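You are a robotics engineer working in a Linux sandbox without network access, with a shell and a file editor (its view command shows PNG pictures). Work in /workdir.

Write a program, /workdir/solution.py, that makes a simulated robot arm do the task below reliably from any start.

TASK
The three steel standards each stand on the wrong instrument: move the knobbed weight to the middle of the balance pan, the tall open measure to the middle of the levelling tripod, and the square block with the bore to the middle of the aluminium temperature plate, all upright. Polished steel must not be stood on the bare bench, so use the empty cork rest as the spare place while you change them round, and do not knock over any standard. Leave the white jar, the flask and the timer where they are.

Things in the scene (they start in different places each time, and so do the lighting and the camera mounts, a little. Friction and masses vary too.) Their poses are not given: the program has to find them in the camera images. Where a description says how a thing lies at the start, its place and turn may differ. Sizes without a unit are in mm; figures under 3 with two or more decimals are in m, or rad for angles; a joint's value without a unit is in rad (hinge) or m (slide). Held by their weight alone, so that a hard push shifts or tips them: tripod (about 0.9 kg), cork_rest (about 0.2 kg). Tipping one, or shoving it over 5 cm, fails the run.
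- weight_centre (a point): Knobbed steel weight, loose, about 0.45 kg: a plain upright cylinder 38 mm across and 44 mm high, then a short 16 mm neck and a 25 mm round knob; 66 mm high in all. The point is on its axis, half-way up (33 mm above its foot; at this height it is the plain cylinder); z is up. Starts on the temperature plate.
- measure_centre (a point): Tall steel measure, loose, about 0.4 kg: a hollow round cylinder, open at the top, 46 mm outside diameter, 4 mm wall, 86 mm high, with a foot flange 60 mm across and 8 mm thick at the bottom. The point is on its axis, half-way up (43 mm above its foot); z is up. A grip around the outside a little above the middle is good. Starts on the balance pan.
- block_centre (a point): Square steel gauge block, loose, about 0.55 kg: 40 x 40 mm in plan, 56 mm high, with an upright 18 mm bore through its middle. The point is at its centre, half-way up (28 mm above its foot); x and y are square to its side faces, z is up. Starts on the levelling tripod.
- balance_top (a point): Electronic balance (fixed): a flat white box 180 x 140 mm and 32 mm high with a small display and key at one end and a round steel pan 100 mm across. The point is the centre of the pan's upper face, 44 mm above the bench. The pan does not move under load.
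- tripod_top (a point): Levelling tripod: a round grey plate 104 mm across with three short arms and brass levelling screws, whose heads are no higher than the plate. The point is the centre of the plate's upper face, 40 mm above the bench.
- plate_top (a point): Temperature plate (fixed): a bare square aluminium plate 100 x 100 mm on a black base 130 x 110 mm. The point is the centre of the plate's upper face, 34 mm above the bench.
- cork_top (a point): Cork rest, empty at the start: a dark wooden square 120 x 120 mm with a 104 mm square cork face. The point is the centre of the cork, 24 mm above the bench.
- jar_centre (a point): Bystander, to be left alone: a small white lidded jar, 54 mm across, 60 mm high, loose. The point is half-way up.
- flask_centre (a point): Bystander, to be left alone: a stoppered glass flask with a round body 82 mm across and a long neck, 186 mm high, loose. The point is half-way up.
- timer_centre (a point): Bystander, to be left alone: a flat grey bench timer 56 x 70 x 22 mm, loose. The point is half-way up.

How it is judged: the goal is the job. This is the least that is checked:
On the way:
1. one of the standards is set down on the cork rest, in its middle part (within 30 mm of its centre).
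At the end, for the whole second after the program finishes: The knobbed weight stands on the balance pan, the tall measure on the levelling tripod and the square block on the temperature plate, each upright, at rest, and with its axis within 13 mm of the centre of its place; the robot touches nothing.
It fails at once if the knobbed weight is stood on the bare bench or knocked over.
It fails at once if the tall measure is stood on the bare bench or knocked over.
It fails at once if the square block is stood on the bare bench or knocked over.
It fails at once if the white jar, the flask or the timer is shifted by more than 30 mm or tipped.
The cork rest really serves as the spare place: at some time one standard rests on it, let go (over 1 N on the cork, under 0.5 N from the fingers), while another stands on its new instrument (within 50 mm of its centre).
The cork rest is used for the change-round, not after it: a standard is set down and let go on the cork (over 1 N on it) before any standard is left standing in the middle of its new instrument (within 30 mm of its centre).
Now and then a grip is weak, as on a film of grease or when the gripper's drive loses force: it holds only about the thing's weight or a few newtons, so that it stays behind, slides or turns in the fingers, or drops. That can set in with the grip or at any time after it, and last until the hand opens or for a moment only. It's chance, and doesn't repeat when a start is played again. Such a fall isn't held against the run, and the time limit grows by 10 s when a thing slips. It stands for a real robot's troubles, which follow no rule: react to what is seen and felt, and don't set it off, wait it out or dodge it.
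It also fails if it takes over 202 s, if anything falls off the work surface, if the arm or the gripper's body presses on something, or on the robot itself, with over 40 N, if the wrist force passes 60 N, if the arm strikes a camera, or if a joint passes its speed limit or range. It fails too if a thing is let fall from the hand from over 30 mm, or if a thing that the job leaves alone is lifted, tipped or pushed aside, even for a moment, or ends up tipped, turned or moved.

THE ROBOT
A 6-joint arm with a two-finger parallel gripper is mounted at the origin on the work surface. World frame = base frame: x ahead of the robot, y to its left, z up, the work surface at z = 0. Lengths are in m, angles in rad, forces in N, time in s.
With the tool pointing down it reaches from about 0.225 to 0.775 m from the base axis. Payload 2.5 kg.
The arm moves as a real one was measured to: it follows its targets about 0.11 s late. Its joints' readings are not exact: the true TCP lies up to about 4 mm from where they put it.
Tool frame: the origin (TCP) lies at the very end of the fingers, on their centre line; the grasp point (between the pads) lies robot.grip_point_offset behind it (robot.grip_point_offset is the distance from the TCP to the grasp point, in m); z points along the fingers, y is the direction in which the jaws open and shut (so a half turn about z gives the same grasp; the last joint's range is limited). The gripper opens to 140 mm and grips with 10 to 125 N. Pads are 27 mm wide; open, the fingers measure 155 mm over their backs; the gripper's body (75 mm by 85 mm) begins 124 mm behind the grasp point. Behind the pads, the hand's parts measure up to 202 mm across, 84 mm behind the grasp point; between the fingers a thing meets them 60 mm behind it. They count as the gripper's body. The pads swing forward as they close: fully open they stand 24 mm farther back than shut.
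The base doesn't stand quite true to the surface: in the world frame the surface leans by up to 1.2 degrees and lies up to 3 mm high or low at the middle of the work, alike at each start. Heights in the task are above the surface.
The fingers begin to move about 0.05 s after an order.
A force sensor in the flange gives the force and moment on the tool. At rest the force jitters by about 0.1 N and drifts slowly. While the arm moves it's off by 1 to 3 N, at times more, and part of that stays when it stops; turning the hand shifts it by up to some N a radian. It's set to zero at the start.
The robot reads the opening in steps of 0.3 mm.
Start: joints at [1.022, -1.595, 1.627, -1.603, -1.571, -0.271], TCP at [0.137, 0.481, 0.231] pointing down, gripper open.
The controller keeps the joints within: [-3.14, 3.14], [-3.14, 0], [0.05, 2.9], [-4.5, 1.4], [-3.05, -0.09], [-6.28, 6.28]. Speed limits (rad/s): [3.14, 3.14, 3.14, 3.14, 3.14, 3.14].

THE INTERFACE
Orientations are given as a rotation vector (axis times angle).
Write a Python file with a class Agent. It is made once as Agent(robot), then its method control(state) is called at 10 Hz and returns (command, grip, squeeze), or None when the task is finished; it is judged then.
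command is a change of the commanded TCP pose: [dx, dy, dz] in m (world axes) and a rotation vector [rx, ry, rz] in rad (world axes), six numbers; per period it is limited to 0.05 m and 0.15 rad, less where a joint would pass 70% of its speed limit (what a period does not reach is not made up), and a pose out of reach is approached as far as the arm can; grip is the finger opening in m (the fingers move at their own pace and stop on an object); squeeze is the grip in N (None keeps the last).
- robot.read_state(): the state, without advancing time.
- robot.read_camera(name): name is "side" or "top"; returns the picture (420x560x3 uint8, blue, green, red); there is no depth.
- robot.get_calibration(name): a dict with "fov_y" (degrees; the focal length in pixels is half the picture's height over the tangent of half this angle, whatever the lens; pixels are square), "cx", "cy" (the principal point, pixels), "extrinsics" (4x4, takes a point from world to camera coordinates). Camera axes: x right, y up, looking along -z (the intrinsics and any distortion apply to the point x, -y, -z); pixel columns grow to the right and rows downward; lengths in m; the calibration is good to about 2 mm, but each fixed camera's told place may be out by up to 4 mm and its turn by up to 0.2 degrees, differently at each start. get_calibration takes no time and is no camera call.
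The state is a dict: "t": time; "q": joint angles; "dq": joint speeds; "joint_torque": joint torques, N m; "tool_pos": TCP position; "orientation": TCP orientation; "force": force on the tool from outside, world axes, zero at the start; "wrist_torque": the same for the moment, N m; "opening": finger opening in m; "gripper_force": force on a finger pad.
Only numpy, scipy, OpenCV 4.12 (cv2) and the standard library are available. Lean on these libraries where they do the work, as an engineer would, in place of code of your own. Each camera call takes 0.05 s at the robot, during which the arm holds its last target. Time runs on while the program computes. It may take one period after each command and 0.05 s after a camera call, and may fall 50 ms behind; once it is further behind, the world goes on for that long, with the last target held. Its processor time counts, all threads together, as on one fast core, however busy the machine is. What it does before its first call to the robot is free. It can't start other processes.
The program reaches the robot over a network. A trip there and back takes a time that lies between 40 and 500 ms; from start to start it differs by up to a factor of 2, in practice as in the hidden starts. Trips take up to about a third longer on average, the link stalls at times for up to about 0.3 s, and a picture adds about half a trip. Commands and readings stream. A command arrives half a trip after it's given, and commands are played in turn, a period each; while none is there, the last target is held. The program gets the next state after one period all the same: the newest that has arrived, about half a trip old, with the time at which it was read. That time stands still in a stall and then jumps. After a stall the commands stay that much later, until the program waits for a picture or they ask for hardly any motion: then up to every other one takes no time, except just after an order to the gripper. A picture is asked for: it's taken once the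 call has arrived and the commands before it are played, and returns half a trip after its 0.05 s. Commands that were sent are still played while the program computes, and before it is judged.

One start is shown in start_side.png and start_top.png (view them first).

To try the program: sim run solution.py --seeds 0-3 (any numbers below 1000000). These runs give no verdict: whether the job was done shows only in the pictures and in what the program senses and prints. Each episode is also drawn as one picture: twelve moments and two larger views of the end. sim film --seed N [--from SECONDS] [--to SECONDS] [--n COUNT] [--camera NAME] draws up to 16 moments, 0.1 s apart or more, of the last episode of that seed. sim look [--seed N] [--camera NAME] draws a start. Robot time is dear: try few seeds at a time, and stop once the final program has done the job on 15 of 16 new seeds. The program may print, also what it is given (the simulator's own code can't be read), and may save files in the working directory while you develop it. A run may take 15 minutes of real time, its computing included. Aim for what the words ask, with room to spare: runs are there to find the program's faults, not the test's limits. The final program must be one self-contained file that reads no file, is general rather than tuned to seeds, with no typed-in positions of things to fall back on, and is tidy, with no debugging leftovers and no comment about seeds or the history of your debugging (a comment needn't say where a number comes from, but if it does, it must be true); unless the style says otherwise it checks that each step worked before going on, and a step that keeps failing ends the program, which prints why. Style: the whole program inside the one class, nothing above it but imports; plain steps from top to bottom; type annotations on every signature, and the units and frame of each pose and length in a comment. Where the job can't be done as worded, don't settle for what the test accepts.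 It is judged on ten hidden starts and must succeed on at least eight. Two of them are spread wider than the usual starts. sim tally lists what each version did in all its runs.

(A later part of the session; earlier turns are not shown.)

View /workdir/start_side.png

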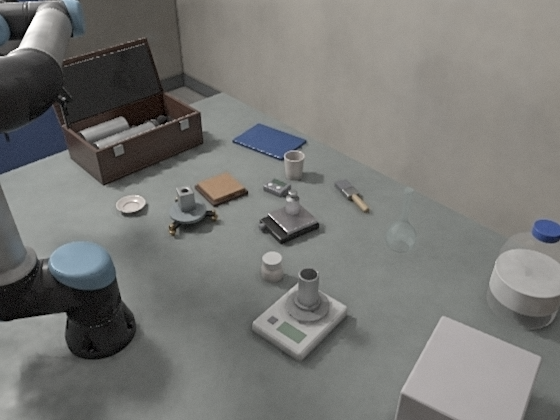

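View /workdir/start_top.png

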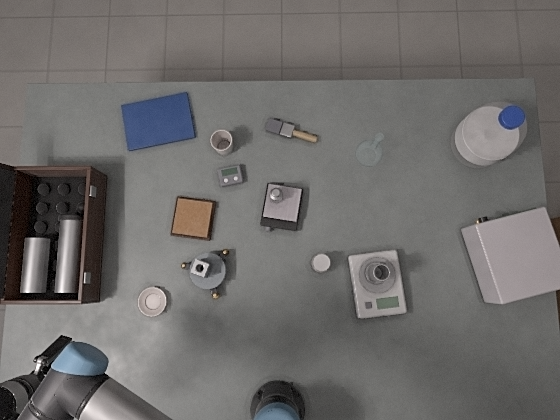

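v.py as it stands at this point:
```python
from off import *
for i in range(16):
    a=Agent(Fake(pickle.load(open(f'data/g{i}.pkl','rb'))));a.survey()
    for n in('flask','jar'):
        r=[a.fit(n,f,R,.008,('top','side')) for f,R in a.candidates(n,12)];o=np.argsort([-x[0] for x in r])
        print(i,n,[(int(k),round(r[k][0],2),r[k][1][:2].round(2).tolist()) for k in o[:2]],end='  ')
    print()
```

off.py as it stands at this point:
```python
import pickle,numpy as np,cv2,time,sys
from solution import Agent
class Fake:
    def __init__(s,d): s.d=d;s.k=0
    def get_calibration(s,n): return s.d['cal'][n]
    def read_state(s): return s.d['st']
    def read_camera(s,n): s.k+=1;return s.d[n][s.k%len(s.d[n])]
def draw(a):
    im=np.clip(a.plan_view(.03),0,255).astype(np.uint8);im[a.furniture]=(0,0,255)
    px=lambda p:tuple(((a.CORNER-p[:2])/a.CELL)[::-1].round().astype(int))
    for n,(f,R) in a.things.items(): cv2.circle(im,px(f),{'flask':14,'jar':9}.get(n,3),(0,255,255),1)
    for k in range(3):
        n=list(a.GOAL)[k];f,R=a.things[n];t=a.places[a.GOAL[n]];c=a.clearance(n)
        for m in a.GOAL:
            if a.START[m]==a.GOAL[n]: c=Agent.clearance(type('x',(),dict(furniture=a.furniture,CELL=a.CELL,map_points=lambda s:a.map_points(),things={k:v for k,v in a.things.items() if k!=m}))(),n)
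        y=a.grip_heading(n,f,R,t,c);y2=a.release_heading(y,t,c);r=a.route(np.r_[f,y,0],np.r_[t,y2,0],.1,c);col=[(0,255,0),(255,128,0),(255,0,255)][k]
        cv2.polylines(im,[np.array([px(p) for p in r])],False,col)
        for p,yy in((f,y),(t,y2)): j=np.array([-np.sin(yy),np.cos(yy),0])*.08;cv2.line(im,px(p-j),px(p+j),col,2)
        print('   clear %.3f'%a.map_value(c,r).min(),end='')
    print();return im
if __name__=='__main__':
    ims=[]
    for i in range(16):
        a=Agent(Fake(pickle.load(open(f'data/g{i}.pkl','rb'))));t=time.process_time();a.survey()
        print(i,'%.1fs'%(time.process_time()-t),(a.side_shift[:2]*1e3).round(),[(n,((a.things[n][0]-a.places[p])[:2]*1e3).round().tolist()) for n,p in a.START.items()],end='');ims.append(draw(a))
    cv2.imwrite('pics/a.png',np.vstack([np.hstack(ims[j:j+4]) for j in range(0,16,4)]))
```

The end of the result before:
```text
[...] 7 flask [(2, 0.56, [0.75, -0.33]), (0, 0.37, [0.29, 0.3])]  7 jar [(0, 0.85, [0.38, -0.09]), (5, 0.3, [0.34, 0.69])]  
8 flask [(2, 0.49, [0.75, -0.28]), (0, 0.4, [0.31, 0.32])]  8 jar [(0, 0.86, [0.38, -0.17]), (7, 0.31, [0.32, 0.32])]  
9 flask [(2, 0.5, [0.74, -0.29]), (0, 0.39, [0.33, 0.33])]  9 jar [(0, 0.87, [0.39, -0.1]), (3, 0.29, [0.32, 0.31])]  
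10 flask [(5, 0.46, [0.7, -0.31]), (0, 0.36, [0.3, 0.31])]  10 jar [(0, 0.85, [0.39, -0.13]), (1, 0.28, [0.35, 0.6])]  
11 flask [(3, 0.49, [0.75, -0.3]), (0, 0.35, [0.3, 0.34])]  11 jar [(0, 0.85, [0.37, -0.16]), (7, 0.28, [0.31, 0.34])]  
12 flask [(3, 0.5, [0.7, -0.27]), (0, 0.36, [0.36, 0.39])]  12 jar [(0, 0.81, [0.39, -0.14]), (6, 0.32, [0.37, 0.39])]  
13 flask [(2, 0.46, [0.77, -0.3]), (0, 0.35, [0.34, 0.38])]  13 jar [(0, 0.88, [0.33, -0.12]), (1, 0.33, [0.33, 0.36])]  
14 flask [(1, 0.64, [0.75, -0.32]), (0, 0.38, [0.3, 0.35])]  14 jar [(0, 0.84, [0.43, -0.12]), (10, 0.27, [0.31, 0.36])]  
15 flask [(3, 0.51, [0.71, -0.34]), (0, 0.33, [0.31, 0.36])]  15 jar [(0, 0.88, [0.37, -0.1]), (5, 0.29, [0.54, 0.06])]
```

```bash
cd /workdir; cat > wrap.txt <<'E'


import pickle as _pk
_Base = Agent
class Agent(_Base):
    def __init__(s, robot):
        s._log = []; s._pics = []; s._cal = {n: robot.get_calibration(n) for n in ('top', 'side')}
        super().__init__(robot)
    def look(s, *a, **k):
        super().look(*a, **k)
        s._pics.append((s.state['t'], {n: p.round().astype(np.uint8) for n, p in s.pictures.items()}, dict(s.things)))
        s._dump()
    def _dump(s):
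        _pk.dump(dict(log=s._log, pics=s._pics, cal=s._cal, places=s.places, things=s.things, side=s.side_shift), open('/workdir/logs/SEED.pkl', 'wb'))
    def control(s, st):
        c = super().control(st)
        g = s.steps; tag = []
        while g is not None and hasattr(g, 'gi_code'):
            tag.append(g.gi_code.co_name); g = g.gi_yieldfrom
        s._log.append(('/'.join(tag[1:]), st, s.pose.copy(), s.grip))
        if c is None or len(s._log) % 20 == 0: s._dump()
        return c
E
cat > run.sh <<'E'
#!/bin/bash
for s in "$@"; do ( cat solution.py; sed "s/SEED/$s/" wrap.txt; cat ${EXTRA:-/dev/null} ) > dev_$s.py; sim run dev_$s.py --seeds $s | grep -v '^1 run'; rm dev_$s.py; done
E
chmod +x run.sh; time ./run.sh 0 1 2
cat > plot.py <<'E'
import pickle,numpy as np,cv2,sys
rows=[]
for sd in sys.argv[1:]:
    L=pickle.load(open(f'logs/{sd}.pkl','rb'))['log'];t=np.array([l[1]['t'] for l in L]);im=np.full((300,1900,3),255,np.uint8);k=1880/max(t[-1],100)
    for y in range(0,300,50): im[y]=220
    for x in range(0,int(t[-1]),10): im[:,int(x*k)]=220;cv2.putText(im,str(x),(int(x*k),295),0,.4,(0,0,0))
    for f,col in((lambda s:150-5*s['force'][2],(0,0,255)),(lambda s:150-5*np.hypot(*s['force'][:2]),(0,200,255)),(lambda s:300-1000*s['tool_pos'][2],(255,0,0)),(lambda s:100-1000*s['opening'],(0,150,0)),(lambda s:300-2*s['gripper_force'],(200,0,200))):
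        cv2.polylines(im,[np.c_[t*k,[f(l[1]) for l in L]].astype(np.int32)],False,col)
    cv2.putText(im,sd,(5,15),0,.6,(0,0,0));rows.append(im)
cv2.imwrite('pics/a.png',np.vstack(rows))
E
python3 plot.py 0 1 2
```

View /workdir/pics/a.png

```text
seed 0: ran (85.98 s, 6.52 s of it while the program computed)
  peaks (forces smoothed over 0.04 s; joint_speed as a share of its limit): {'wrist_N': 19.39, 'joint_speed': 0.29}
  printed:
    measure cork 0.7965247411009395 [0.0025 0.004  0.    ] [-0.00239158  0.00145814 -0.        ] [0.12791417 0.99178524 0.        ] 22.575
    weight balance 0.22402689915216367 [ 0.0005 -0.0005  0.    ] [-0.00293993 -0.00279357 -0.        ] [0.79272603 0.60957809 0.        ] 44.2833
    block plate 0.6250556284201529 [0.0015 0.001  0.    ] [-0.00301253 -0.00284939 -0.        ] [-0.9899633   0.14132467  0.        ] 65.25
    measure tripod 0.7206105739393811 [-0.001  -0.0015  0.    ] [-0.00434266 -0.0026595   0.        ] [-0.48909213  0.87223213  0.        ] 83.1667
    Done: weight 0.7 mm from the middle of the balance, measure 1.8 mm from the middle of the tripod, block 1.8 mm from the middle of the plate
seed 0 drawn, picture: /workdir/pics/film_18_0.png
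seed 1: ran (90.95 s, 10.75 s of it while the program computed)
  peaks (forces smoothed over 0.04 s; joint_speed as a share of its limit): {'wrist_N': 17.62, 'joint_speed': 0.33}
  printed:
    block cork 0.7109113508683518 [-0.0015 -0.001   0.    ] [ 0.00312317 -0.00192018  0.        ] [ 0.99595273 -0.08987855  0.        ] 29.8083
    measure tripod 0.7851924636698748 [0.004  0.0035 0.    ] [ 0.00452153 -0.00204637  0.        ] [0.72041291 0.69354541 0.        ] 51.6833
    weight balance 0.3675975279314237 [-0.002  0.002  0.   ] [ 0.00069682 -0.00572845  0.        ] [-0.46312225  0.88629441  0.        ] 70.4667
    block plate 0.5665394234078761 [-0.002  -0.0005  0.    ] [ 0.00194671 -0.00812041  0.        ] [-0.99820054  0.05996401  0.        ] 87.025
    Done: weight 2.8 mm from the middle of the balance, measure 5.3 mm from the middle of the tripod, block 2.1 mm from the middle of the plate
seed 1 drawn, picture: /workdir/pics/film_19_1.png
seed 2: ran (91.06 s, 7.49 s of it while the program computed)
  peaks (forces smoothed over 0.04 s; joint_speed as a share of its limit): {'wrist_N': 20.54, 'joint_speed': 0.3}
  printed:
    weight cork 0.27621984771686714 [0.001 0.002 0.   ] [-0.00173983  0.0019384  -0.        ] [0.15127749 0.98849134 0.        ] 25.7417
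    block plate 0.7475242425631969 [0.0025 0.003  0.    ] [-0.00206179 -0.00016537 -0.        ] [0.68557859 0.72799863 0.        ] 44.6
    measure tripod 0.7261424829005014 [-0.0005  0.      0.    ] [-0.00473413 -0.00300306 -0.        ] [0.80267887 0.59641146 0.        ] 67.8417
    weight balance 0.17343519048494932 [0.00000000e+00 2.77555756e-17 0.00000000e+00] [-0.00441199 -0.0027637   0.        ] [0.4969111  0.86780145 0.        ] 88.0333
    Done: weight 0.0 mm from the middle of the balance, measure 0.5 mm from the middle of the tripod, block 3.9 mm from the middle of the plate
seed 2 drawn, picture: /workdir/pics/film_20_2.png

real	7m43.709s
user	0m0.167s
sys	0m0.064s
```

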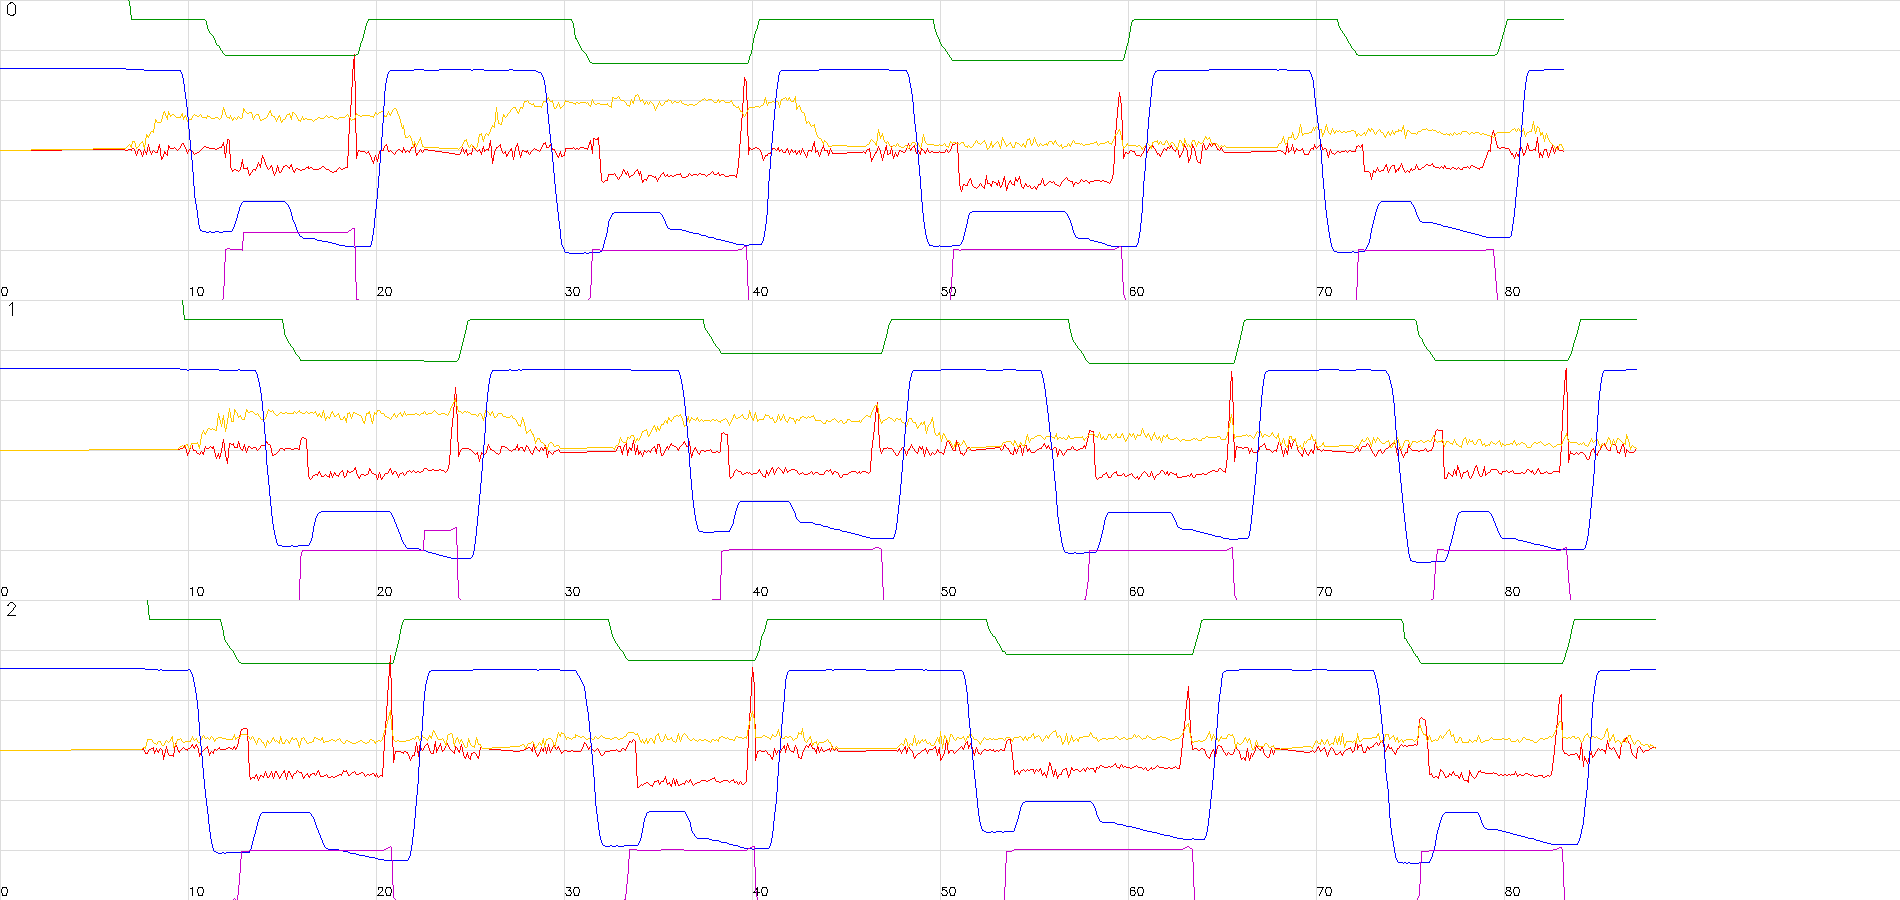

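View /workdir/pics/film_20_2.png

```bash
cd /workdir; cat > show.py <<'E'
import pickle,numpy as np,sys
np.set_printoptions(suppress=True,linewidth=200,precision=1)
for tag,s,p,g in pickle.load(open(f'logs/{sys.argv[1]}.pkl','rb'))['log']:
    if float(sys.argv[2])<=s['t']<=float(sys.argv[3]): print('%.2f'%s['t'],tag[9:],(s['tool_pos']*1e3).round(1),'cz %.1f'%(p[2]*1e3),s['force'],(s['wrist_torque']*1e3).round(),'%.1f %.1f'%(s['opening']*1e3,s['gripper_force']))
E
python3 show.py 0 11.5 13.6; python3 show.py 1 22 24.6; ./run.sh 3 4 5 6 7; python3 plot.py 3 4 5 6 7
```

View /workdir/pics/a.png

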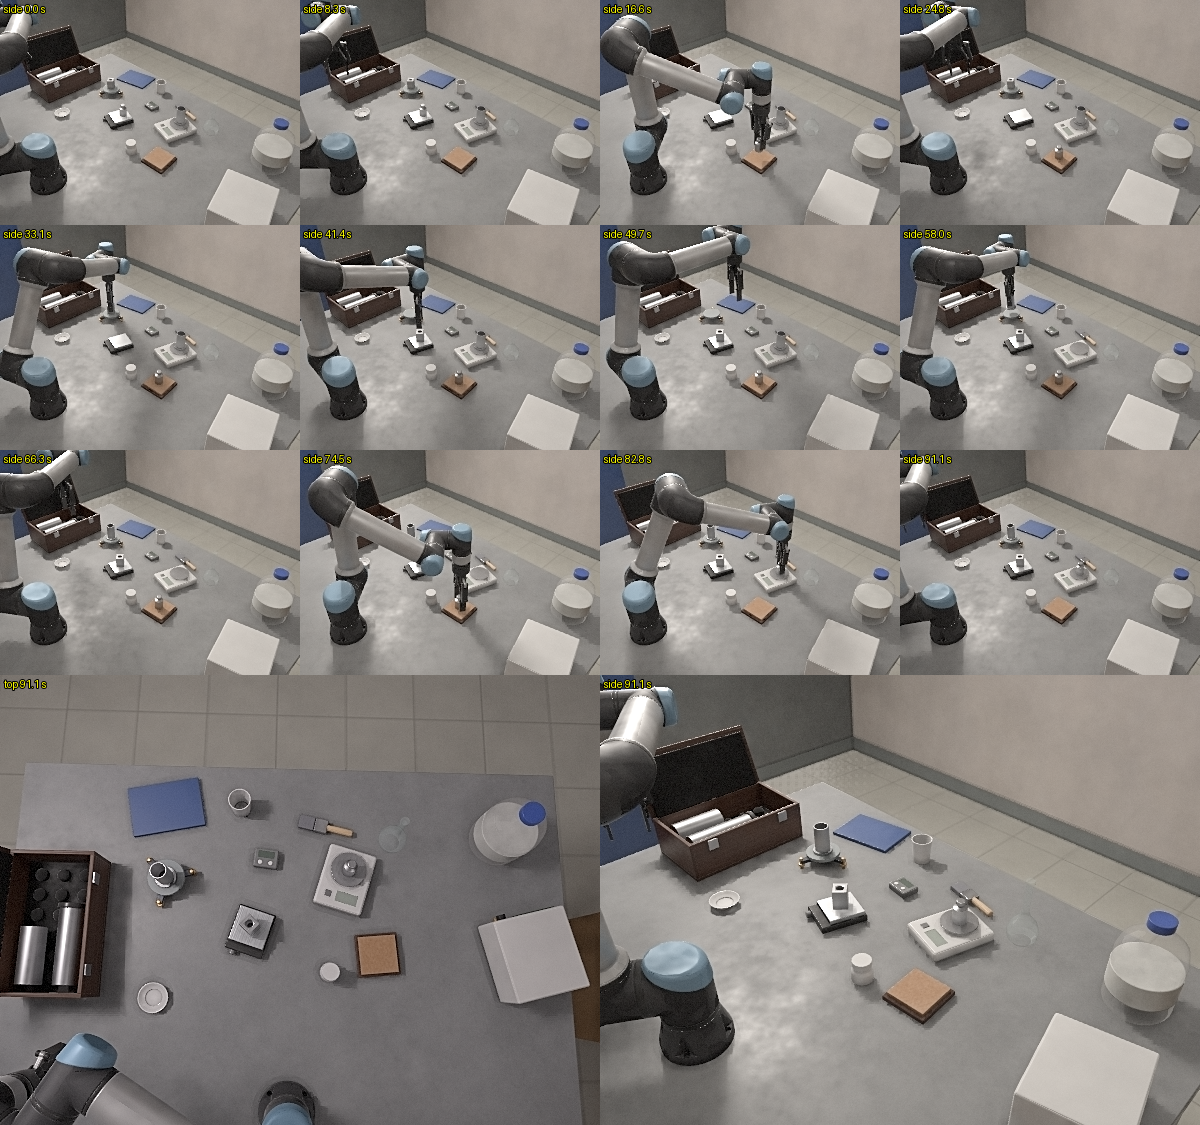

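```text
11.58 close [548.1 -69.5  68. ] cz 68.0 [ 3.9 -5.3  0.2] [-147. -129.  -49.] 54.6 0.0
11.65 close [548.1 -69.5  68. ] cz 68.0 [ 3.8 -4.9  0.5] [-155. -131.  -47.] 53.9 0.0
11.78 close [548.1 -69.5  68. ] cz 68.0 [ 4.1 -5.   0.4] [-165. -124.  -55.] 49.2 0.0
11.88 close [548.1 -69.7  68. ] cz 68.0 [ 3.1 -8.   1.6] [-768.   24.  -58.] 46.1 0.6
11.98 move/follow [548.3 -69.6  68.2] cz 70.3 [ 5.  -5.3 -1.6] [-198. -271.  -53.] 44.4 25.2
12.08 move/follow [548.2 -69.6  68.2] cz 76.0 [ 4.  -5.2  2.1] [-196. -121.  -54.] 44.4 25.6
12.18 move/follow [548.2 -69.6  68.2] cz 83.5 [ 4.1 -4.9  2. ] [-195. -117.  -58.] 44.4 25.6
12.28 move/follow [548.1 -69.5  68.3] cz 91.0 [ 4.2 -5.5 -3.3] [-227. -198.  -54.] 44.4 25.2
12.38 move/follow [547.7 -69.4  69.7] cz 96.7 [ 3.4 -4.9 -4.3] [-167.  -97.  -52.] 44.4 25.2
12.48 move/follow [547.8 -69.4  74.4] cz 99.0 [ 4.5 -4.7 -4. ] [-167. -158.  -67.] 44.4 25.2
12.57 follow [547.8 -69.4  80.6] cz 99.0 [ 4.3 -4.4 -4. ] [-151. -130.  -58.] 44.4 25.2
12.67 follow [547.9 -69.5  87.4] cz 99.0 [ 3.4 -5.7 -4.3] [-181. -119.  -61.] 44.4 25.2
12.78 follow [548.  -69.5  94.2] cz 99.0 [ 4.3 -4.5 -3.9] [-145. -134.  -51.] 44.4 25.2
12.88 follow [548.  -69.3  97.7] cz 99.0 [ 4. -5. -2.] [-222. -141.  -57.] 44.4 24.8
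12.97 follow [547.2 -68.1  98.6] cz 99.0 [ 5.1 -6.6 -3.6] [-320. -217.  -67.] 44.1 33.8
13.07 follow [545.4 -64.5  98.6] cz 99.0 [ 5.3 -5.7 -3.6] [-290. -194.  -56.] 44.1 33.8
13.18 follow [541.7 -57.   98.6] cz 99.0 [ 4.3 -5.9 -3.4] [-291. -172.  -55.] 44.1 33.8
13.28 follow [536.9 -47.1  98.7] cz 99.0 [ 3.9 -6.3 -5. ] [-314. -169.  -55.] 44.1 33.8
13.38 follow [530.4 -33.7  98.7] cz 99.0 [ 4.6 -5.9 -4.6] [-259. -163.  -48.] 44.1 33.8
13.48 follow [523.2 -19.2  98.7] cz 99.0 [ 3.2 -5.1 -3.8] [-255. -146.  -56.] 44.1 33.8
13.57 follow [516.6  -5.7  98.7] cz 99.0 [ 3.6 -5.8 -4.2] [-266. -145.  -63.] 44.1 33.8
22.11 touch_down [500.3 378.9  51.5] cz 49.9 [-4.6  5.7 -4.5] [  40.   36. -106.] 39.7 24.6
22.21 touch_down [500.3 378.9  51.3] cz 49.7 [-4.4  5.5 -4.3] [  51.   31. -107.] 39.7 24.6
22.31 touch_down [500.3 378.9  50.6] cz 49.0 [-4.3  5.3 -4.5] [ 41.  37. -94.] 39.7 24.6
22.41 touch_down [500.3 378.9  49.9] cz 48.3 [-4.7  5.6 -4.3] [ 29.  40. -99.] 39.7 24.6
22.50 touch_down [500.3 378.9  49.5] cz 47.9 [-4.8  5.5 -4.1] [  43.   36. -115.] 39.7 24.6
22.60 touch_down [500.2 378.9  49.1] cz 47.5 [-4.8  6.1 -3.8] [  52.   24. -108.] 39.0 34.6
22.69 touch_down [500.3 378.9  48.6] cz 47.0 [-4.5  5.5 -3.8] [  48.   34. -106.] 39.0 34.6
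22.81 touch_down [500.3 378.9  47.8] cz 46.2 [-4.2  5.9 -4.1] [  31.   35. -101.] 39.0 34.6
22.91 touch_down [500.3 378.9  47.3] cz 45.7 [-4.2  5.9 -4. ] [  44.   39. -103.] 39.0 34.6
23.00 touch_down [500.3 378.9  47. ] cz 45.4 [-4.7  5.9 -3.8] [  32.   35. -105.] 39.0 34.6
23.10 touch_down [500.3 378.9  46.4] cz 44.8 [-4.8  6.2 -4. ] [  35.   40. -113.] 39.0 34.6
23.21 touch_down [500.3 378.9  45.7] cz 44.1 [-4.2  6.2 -4.1] [  24.   48. -107.] 39.0 34.6
23.31 touch_down [500.3 378.9  45.2] cz 43.6 [-4.3  5.5 -4.1] [  37.   43. -106.] 39.0 34.6
23.38 touch_down [500.3 378.9  44.9] cz 43.3 [-4.5  5.5 -3.8] [ 36.  39. -98.] 39.0 34.6
23.51 touch_down [500.3 378.9  44.2] cz 42.6 [-4.3  5.9 -4. ] [  39.   42. -109.] 39.0 34.6
23.60 touch_down [500.3 378.9  43.7] cz 42.1 [-4.3  5.9 -4.2] [  44.   31. -106.] 39.0 34.6
23.71 touch_down [500.3 378.9  43.1] cz 41.5 [-3.9  5.9 -4.5] [  45.   40. -103.] 39.0 34.6
23.81 touch_down [500.3 378.9  42.7] cz 41.1 [-4.1  5.5 -4.2] [ 40.  38. -95.] 39.0 34.6
23.91 touch_down [500.3 378.9  42.1] cz 40.5 [-4.4  6.  -2.7] [  90.  133. -109.] 39.0 34.8
24.01 touch_down [500.4 379.1  41.9] cz 41.9 [-6.8  5.5  3.6] [-235. 1039. -152.] 39.0 35.4
24.11 release [500.5 379.1  41.8] cz 41.9 [-7.8  5.1  7.3] [-464. 1406. -162.] 39.0 35.8
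24.21 release [500.6 379.2  41.6] cz 41.9 [-9.2  4.6 12.5] [-645. 1877. -168.] 39.0 36.3
24.30 release [500.7 379.2  41.7] cz 41.9 [-8.   4.4 10.1] [-672. 1528. -152.] 39.0 36.1
24.39 release [500.6 379.1  41.8] cz 41.9 [-4.4  6.3 -1.4] [ 170.  -75. -110.] 40.0 1.5
24.50 release [500.6 379.1  41.9] cz 41.9 [-4.6  6.1 -0.1] [  32.   23. -105.] 47.5 0.0
seed 3: ran (87.72 s, 8.74 s of it while the program computed)
  peaks (forces smoothed over 0.04 s; joint_speed as a share of its limit): {'wrist_N': 17.66, 'joint_speed': 0.3}
  printed:
    weight cork 0.2815802018295158 [ 0.001  -0.0025  0.    ] [ 2.9005191e-05 -3.2845439e-05  0.0000000e+00] [-0.1781833   0.98399731  0.        ] 27.6
    block plate 0.6640759948363743 [0.     0.0005 0.    ] [-0.00044107  0.00256311  0.        ] [-0.31627409  0.94866785  0.        ] 43.8667
    measure tripod 0.722710397869889 [0.001 0.    0.   ] [-0.00029105  0.00211313  0.        ] [0.16851298 0.98569943 0.        ] 64.5667
    weight balance 0.34187067126958187 [0.    0.001 0.   ] [-0.00031945  0.00194702  0.        ] [0.57481144 0.8182859  0.        ] 84.625
    Done: weight 1.0 mm from the middle of the balance, measure 1.0 mm from the middle of the tripod, block 0.5 mm from the middle of the plate
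seed 3 drawn, picture: /workdir/pics/film_21_3.png
seed 4: ran (94.01 s, 6.08 s of it while the program computed)
  peaks (forces smoothed over 0.04 s; joint_speed as a share of its limit): {'wrist_N': 22.52, 'joint_speed': 0.3}
  printed:
    weight cork 0.32468220192853414 [-1.50000000e-03  2.77555756e-17  0.00000000e+00] [-0.00044916  0.00049741 -0.        ] [-0.20881243  0.97795571  0.        ] 24.5083
    block plate 0.504628187525126 [-0.0025  0.0005  0.    ] [-0.00038375  0.00019109 -0.        ] [-0.9732546   0.22972916  0.        ] 42.0333
    measure tripod 0.6933053655579539 [-0.001 -0.004  0.   ] [ 0.0020961  -0.00039426 -0.        ] [0.84726507 0.53117032 0.        ] 69.0417
    weight balance 0.2921382728108723 [0.001  0.0005 0.    ] [0.00461413 0.00118435 0.        ] [0.03727176 0.99930517 0.        ] 90.5583
    Done: weight 1.1 mm from the middle of the balance, measure 4.1 mm from the middle of the tripod, block 2.5 mm from the middle of the plate
seed 4 drawn, picture: /workdir/pics/film_22_4.png
seed 5: ran (90.57 s, 7.03 s of it while the program computed)
  peaks (forces smoothed over 0.04 s; joint_speed as a share of its limit): {'wrist_N': 19.48, 'joint_speed': 0.31}
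  printed:
    weight cork 0.3090348569404452 [0.    0.002 0.   ] [-1.17945465e-04  7.91483222e-05 -0.00000000e+00] [0.20774873 0.97818222 0.        ] 26.375
    block plate 0.5530933054184758 [-0.002  0.001  0.   ] [-0.00052438 -0.00183453 -0.        ] [0.97970751 0.20043253 0.        ] 48.5417
    measure tripod 0.7666328500156019 [ 0.0005 -0.001   0.    ] [ 0.00119891 -0.00148198  0.        ] [-0.45389309  0.89105615  0.        ] 70.9917
    weight balance 0.20538723188389674 [-0.001   0.0005  0.    ] [ 0.00069146 -0.00048577  0.        ] [-0.38651276  0.92228406  0.        ] 87.4833
    Done: weight 1.1 mm from the middle of the balance, measure 1.1 mm from the middle of the tripod, block 2.2 mm from the middle of the plate
seed 5 drawn, picture: /workdir/pics/film_23_5.png
seed 6: ran (86.31 s, 7.13 s of it while the program computed)
  peaks (forces smoothed over 0.04 s; joint_speed as a share of its limit): {'wrist_N': 13.38, 'joint_speed': 0.26}
  printed:
    weight cork 0.25116016897735405 [ 0.     -0.0015  0.    ] [-0.00024824  0.00033525 -0.        ] [0.15988263 0.98713603 0.        ] 25.3833
    block plate 0.5302227364648576 [0.0005 0.001  0.    ] [-1.15050766e-05  1.79691044e-03  0.00000000e+00] [0.17095552 0.98527875 0.        ] 44.475
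    measure tripod 0.631525334643853 [-0.001  -0.0025  0.    ] [-0.00019456  0.00074192  0.        ] [-0.24949432  0.96837626  0.        ] 61.9
    weight balance 0.2736966662864111 [-0.001  0.001  0.   ] [-0.00073632  0.00284469  0.        ] [0.52023739 0.8540217  0.        ] 83.4833
    Done: weight 1.4 mm from the middle of the balance, measure 2.7 mm from the middle of the tripod, block 1.1 mm from the middle of the plate
seed 6 drawn, picture: /workdir/pics/film_24_6.png
seed 7: ran (93.12 s, 8.61 s of it while the program computed)
  peaks (forces smoothed over 0.04 s; joint_speed as a share of its limit): {'wrist_N': 20.19, 'joint_speed': 0.32}
  printed:
    weight cork 0.2846976146415864 [-0.004  -0.0015  0.    ] [-0.00170231  0.00104913 -0.        ] [0.91742622 0.39790594 0.        ] 31.55
    block plate 0.7472994585382189 [0.003 0.002 0.   ] [0.00221194 0.00274682 0.        ] [0.72799863 0.68557859 0.        ] 51.8917
    measure tripod 0.7903608854397818 [ 0.0015 -0.002   0.    ] [-0.0003762   0.00030948  0.        ] [0.19472199 0.98085847 0.        ] 72.55
    weight balance 0.3447529807229448 [-0.0015  0.001   0.    ] [-5.10875661e-05  1.94715512e-03  0.00000000e+00] [-0.93320023  0.35935684  0.        ] 89.925
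    Done: weight 1.8 mm from the middle of the balance, measure 2.5 mm from the middle of the tripod, block 3.6 mm from the middle of the plate
seed 7 drawn, picture: /workdir/pics/film_25_7.png
```

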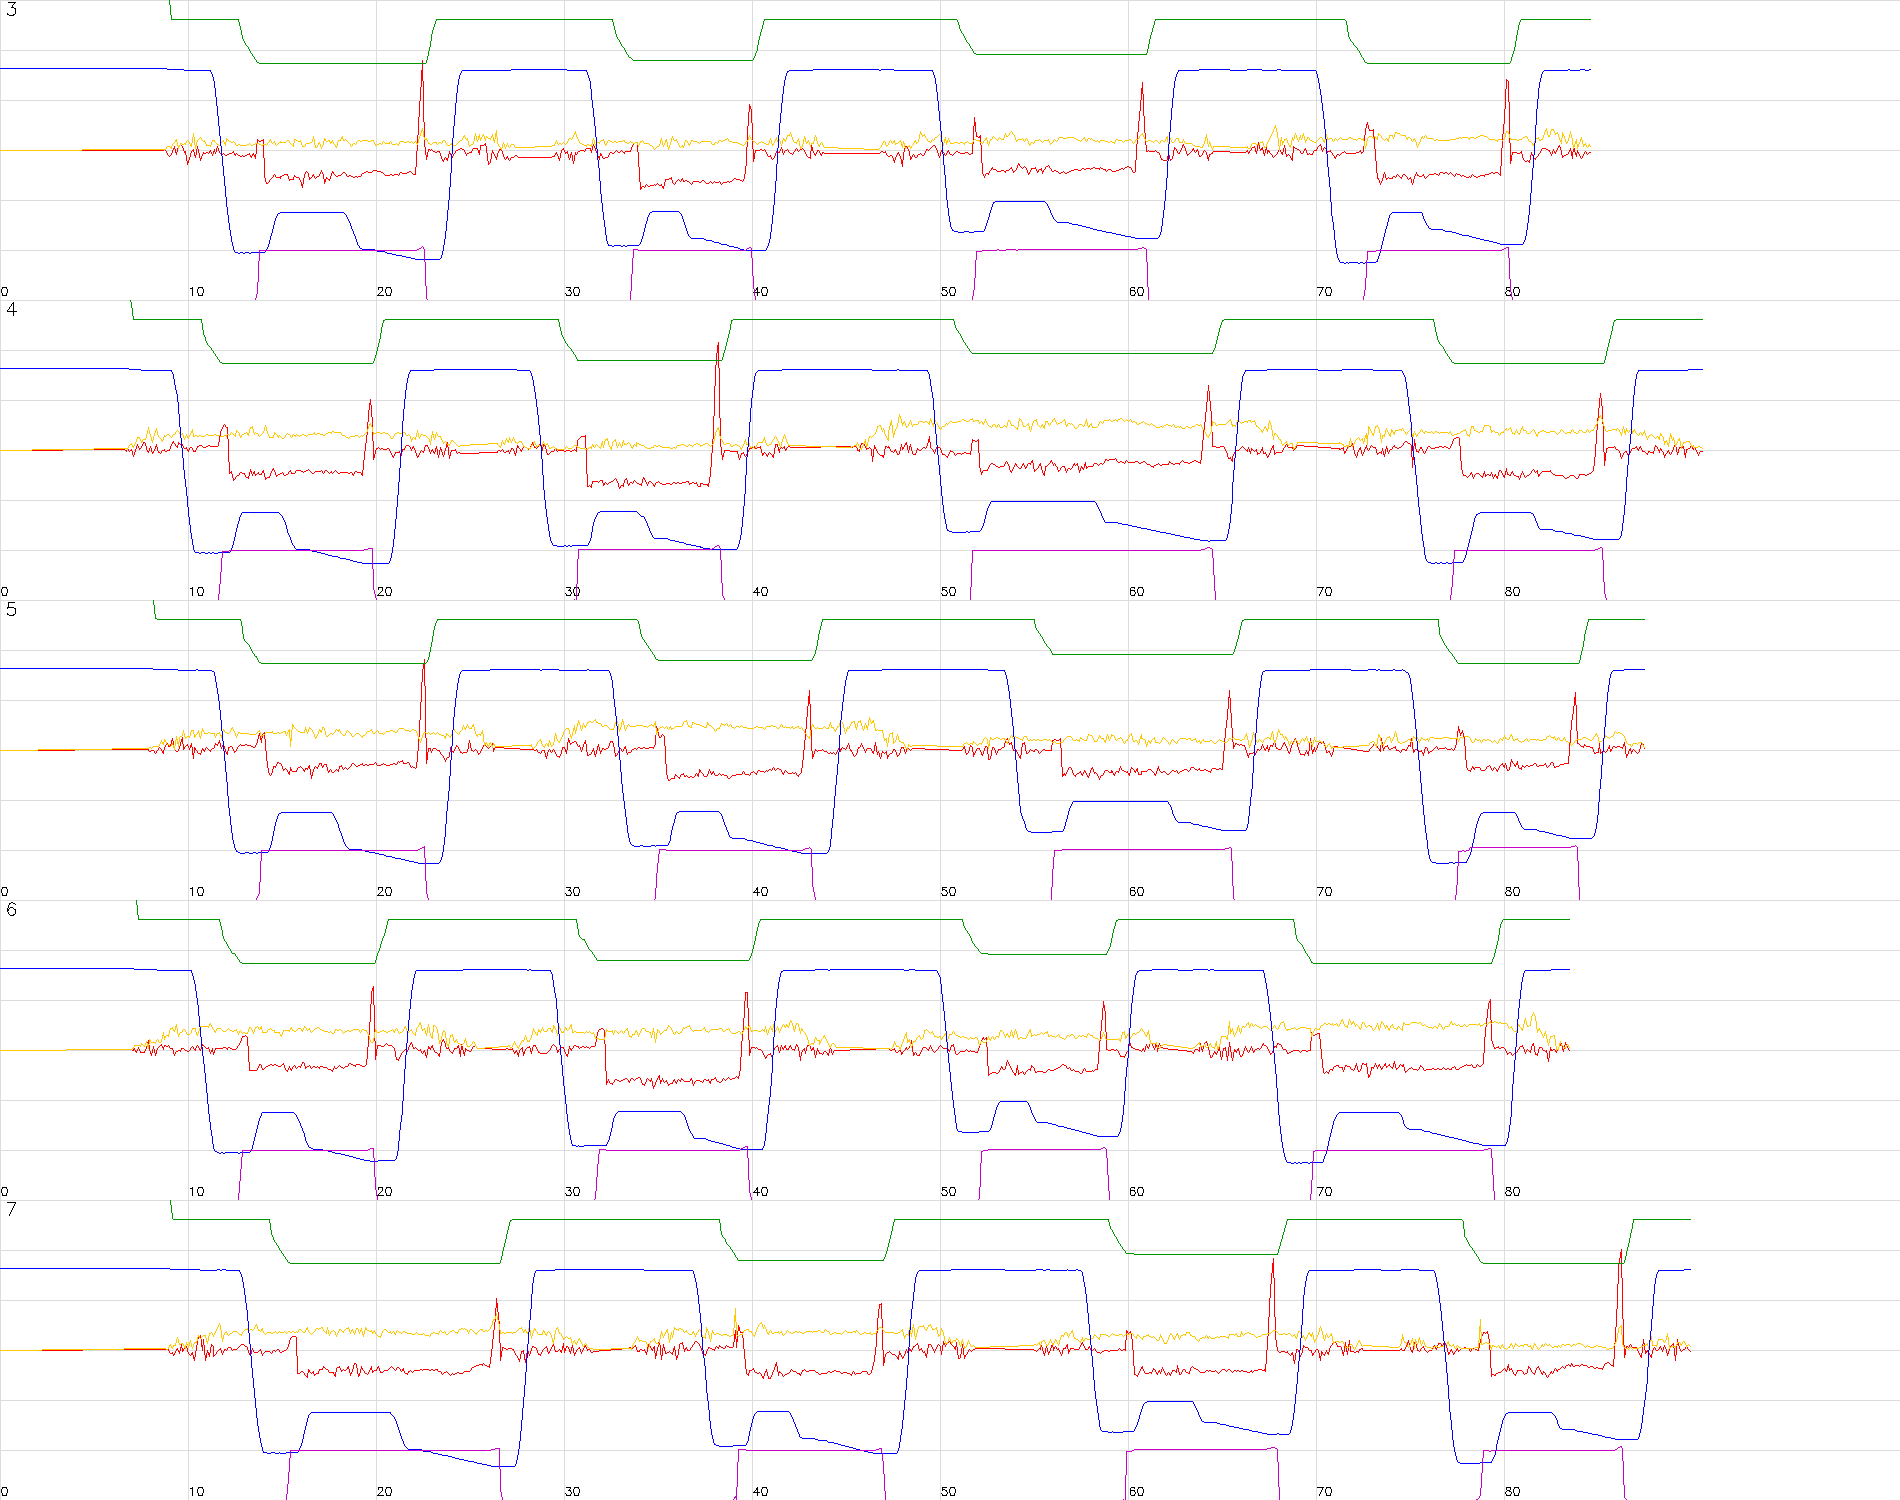

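```bash
cd /workdir; cat > rep.py <<'E'
from off import *
def agent(sd):
    D=pickle.load(open(f'logs/{sd}.pkl','rb'))
    a=Agent(Fake(dict(cal=D['cal'],st=D['log'][0][1])));a.places=D['places'];a.side_shift=D['side'];return a,D
def setpic(a,D,k):
    for c,p in D['pics'][k][1].items(): a.pictures[c]=p.astype(np.float32);a.fields[c]=a.edge_field(a.pictures[c],.6)
E
cat > v.py <<'E'
from rep import *
A=[];b=[];rows=[]
for sd in range(8):
    a,D=agent(sd);L=D['log']
    pk=[L[i][2] for i in range(len(L)-1) if 'close' in L[i][0] and 'close' not in L[i+1][0]]
    pt=[L[i][1]['tool_pos'] for i in range(len(L)-1) if 'touch' in L[i][0] and 'touch' not in L[i+1][0]]
    for p,q in zip(pk,pt): A.append([1,*(q-p[:3])[:2]]);b.append(1e3*(q[2]-a.TOP[a.place_under(q)]-p[2]+a.TOP[a.place_under(p)]))
    pres=[];ab=[];col=[]
    for k in range(len(D['pics'])):
        setpic(a,D,k);th=D['pics'][k+1][2] if k+1<len(D['pics']) else D['things']
        occ={a.place_under(th[n][0]):n for n in a.GOAL}
        for pl in a.places:
            if occ.get(pl,'weight')=='weight':
                s,f,R=a.locate('weight',a.places[pl]);(pres if pl in occ else ab).append('%s %.2f'%(pl[0],s))
                if pl in occ and k==len(D['pics'])-1:
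                  for c in('top','side'):
                    sh=a.side_shift*(c=='side');p=a.project(c,f+sh+[0,0,.03]);im=cv2.resize(cv2.getRectSubPix(a.pictures[c],(48,48),tuple(p)),None,fx=5,fy=5,interpolation=cv2.INTER_CUBIC)
                    e=a.outline('weight',a.sight(c,f));e=e[e[:,7]==0]
                    for u in (a.project(c,e[:,:3]+f+sh)-p)*5+119.5: im[int(u[1]),int(u[0])]=(0,0,255)
                    col.append(im)
    rows.append(np.vstack(col));print(sd,pres,ab)
cv2.imwrite('pics/a.png',np.clip(np.hstack(rows),0,255).astype(np.uint8))
A=np.array(A);x=np.linalg.lstsq(A,b,rcond=None)[0];print(x,np.round(b,1).reshape(8,4),np.round(b-A@x,1).reshape(8,4),sep='\n')
E
python3 v.py
```

View /workdir/pics/a.png

```text
Traceback (most recent call last):
  File "/workdir/v.py", line 7, in <module>
    for p,q in zip(pk,pt): A.append([1,*(q-p[:3])[:2]]);b.append(1e3*(q[2]-a.TOP[a.place_under(q)]-p[2]+a.TOP[a.place_under(p)]))
                                                                                                              ~~~~~~~~~~~~~^^^
  File "/workdir/solution.py", line 128, in place_under
    return next((place for place, centre in self.places.items() if np.linalg.norm((point - centre)[:2]) < 0.055), None)
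  File "/workdir/solution.py", line 128, in <genexpr>
    return next((place for place, centre in self.places.items() if np.linalg.norm((point - centre)[:2]) < 0.055), None)
                                                                                   ~~~~~~^~~~~~~~
ValueError: operands could not be broadcast together with shapes (5,) (3,)
```

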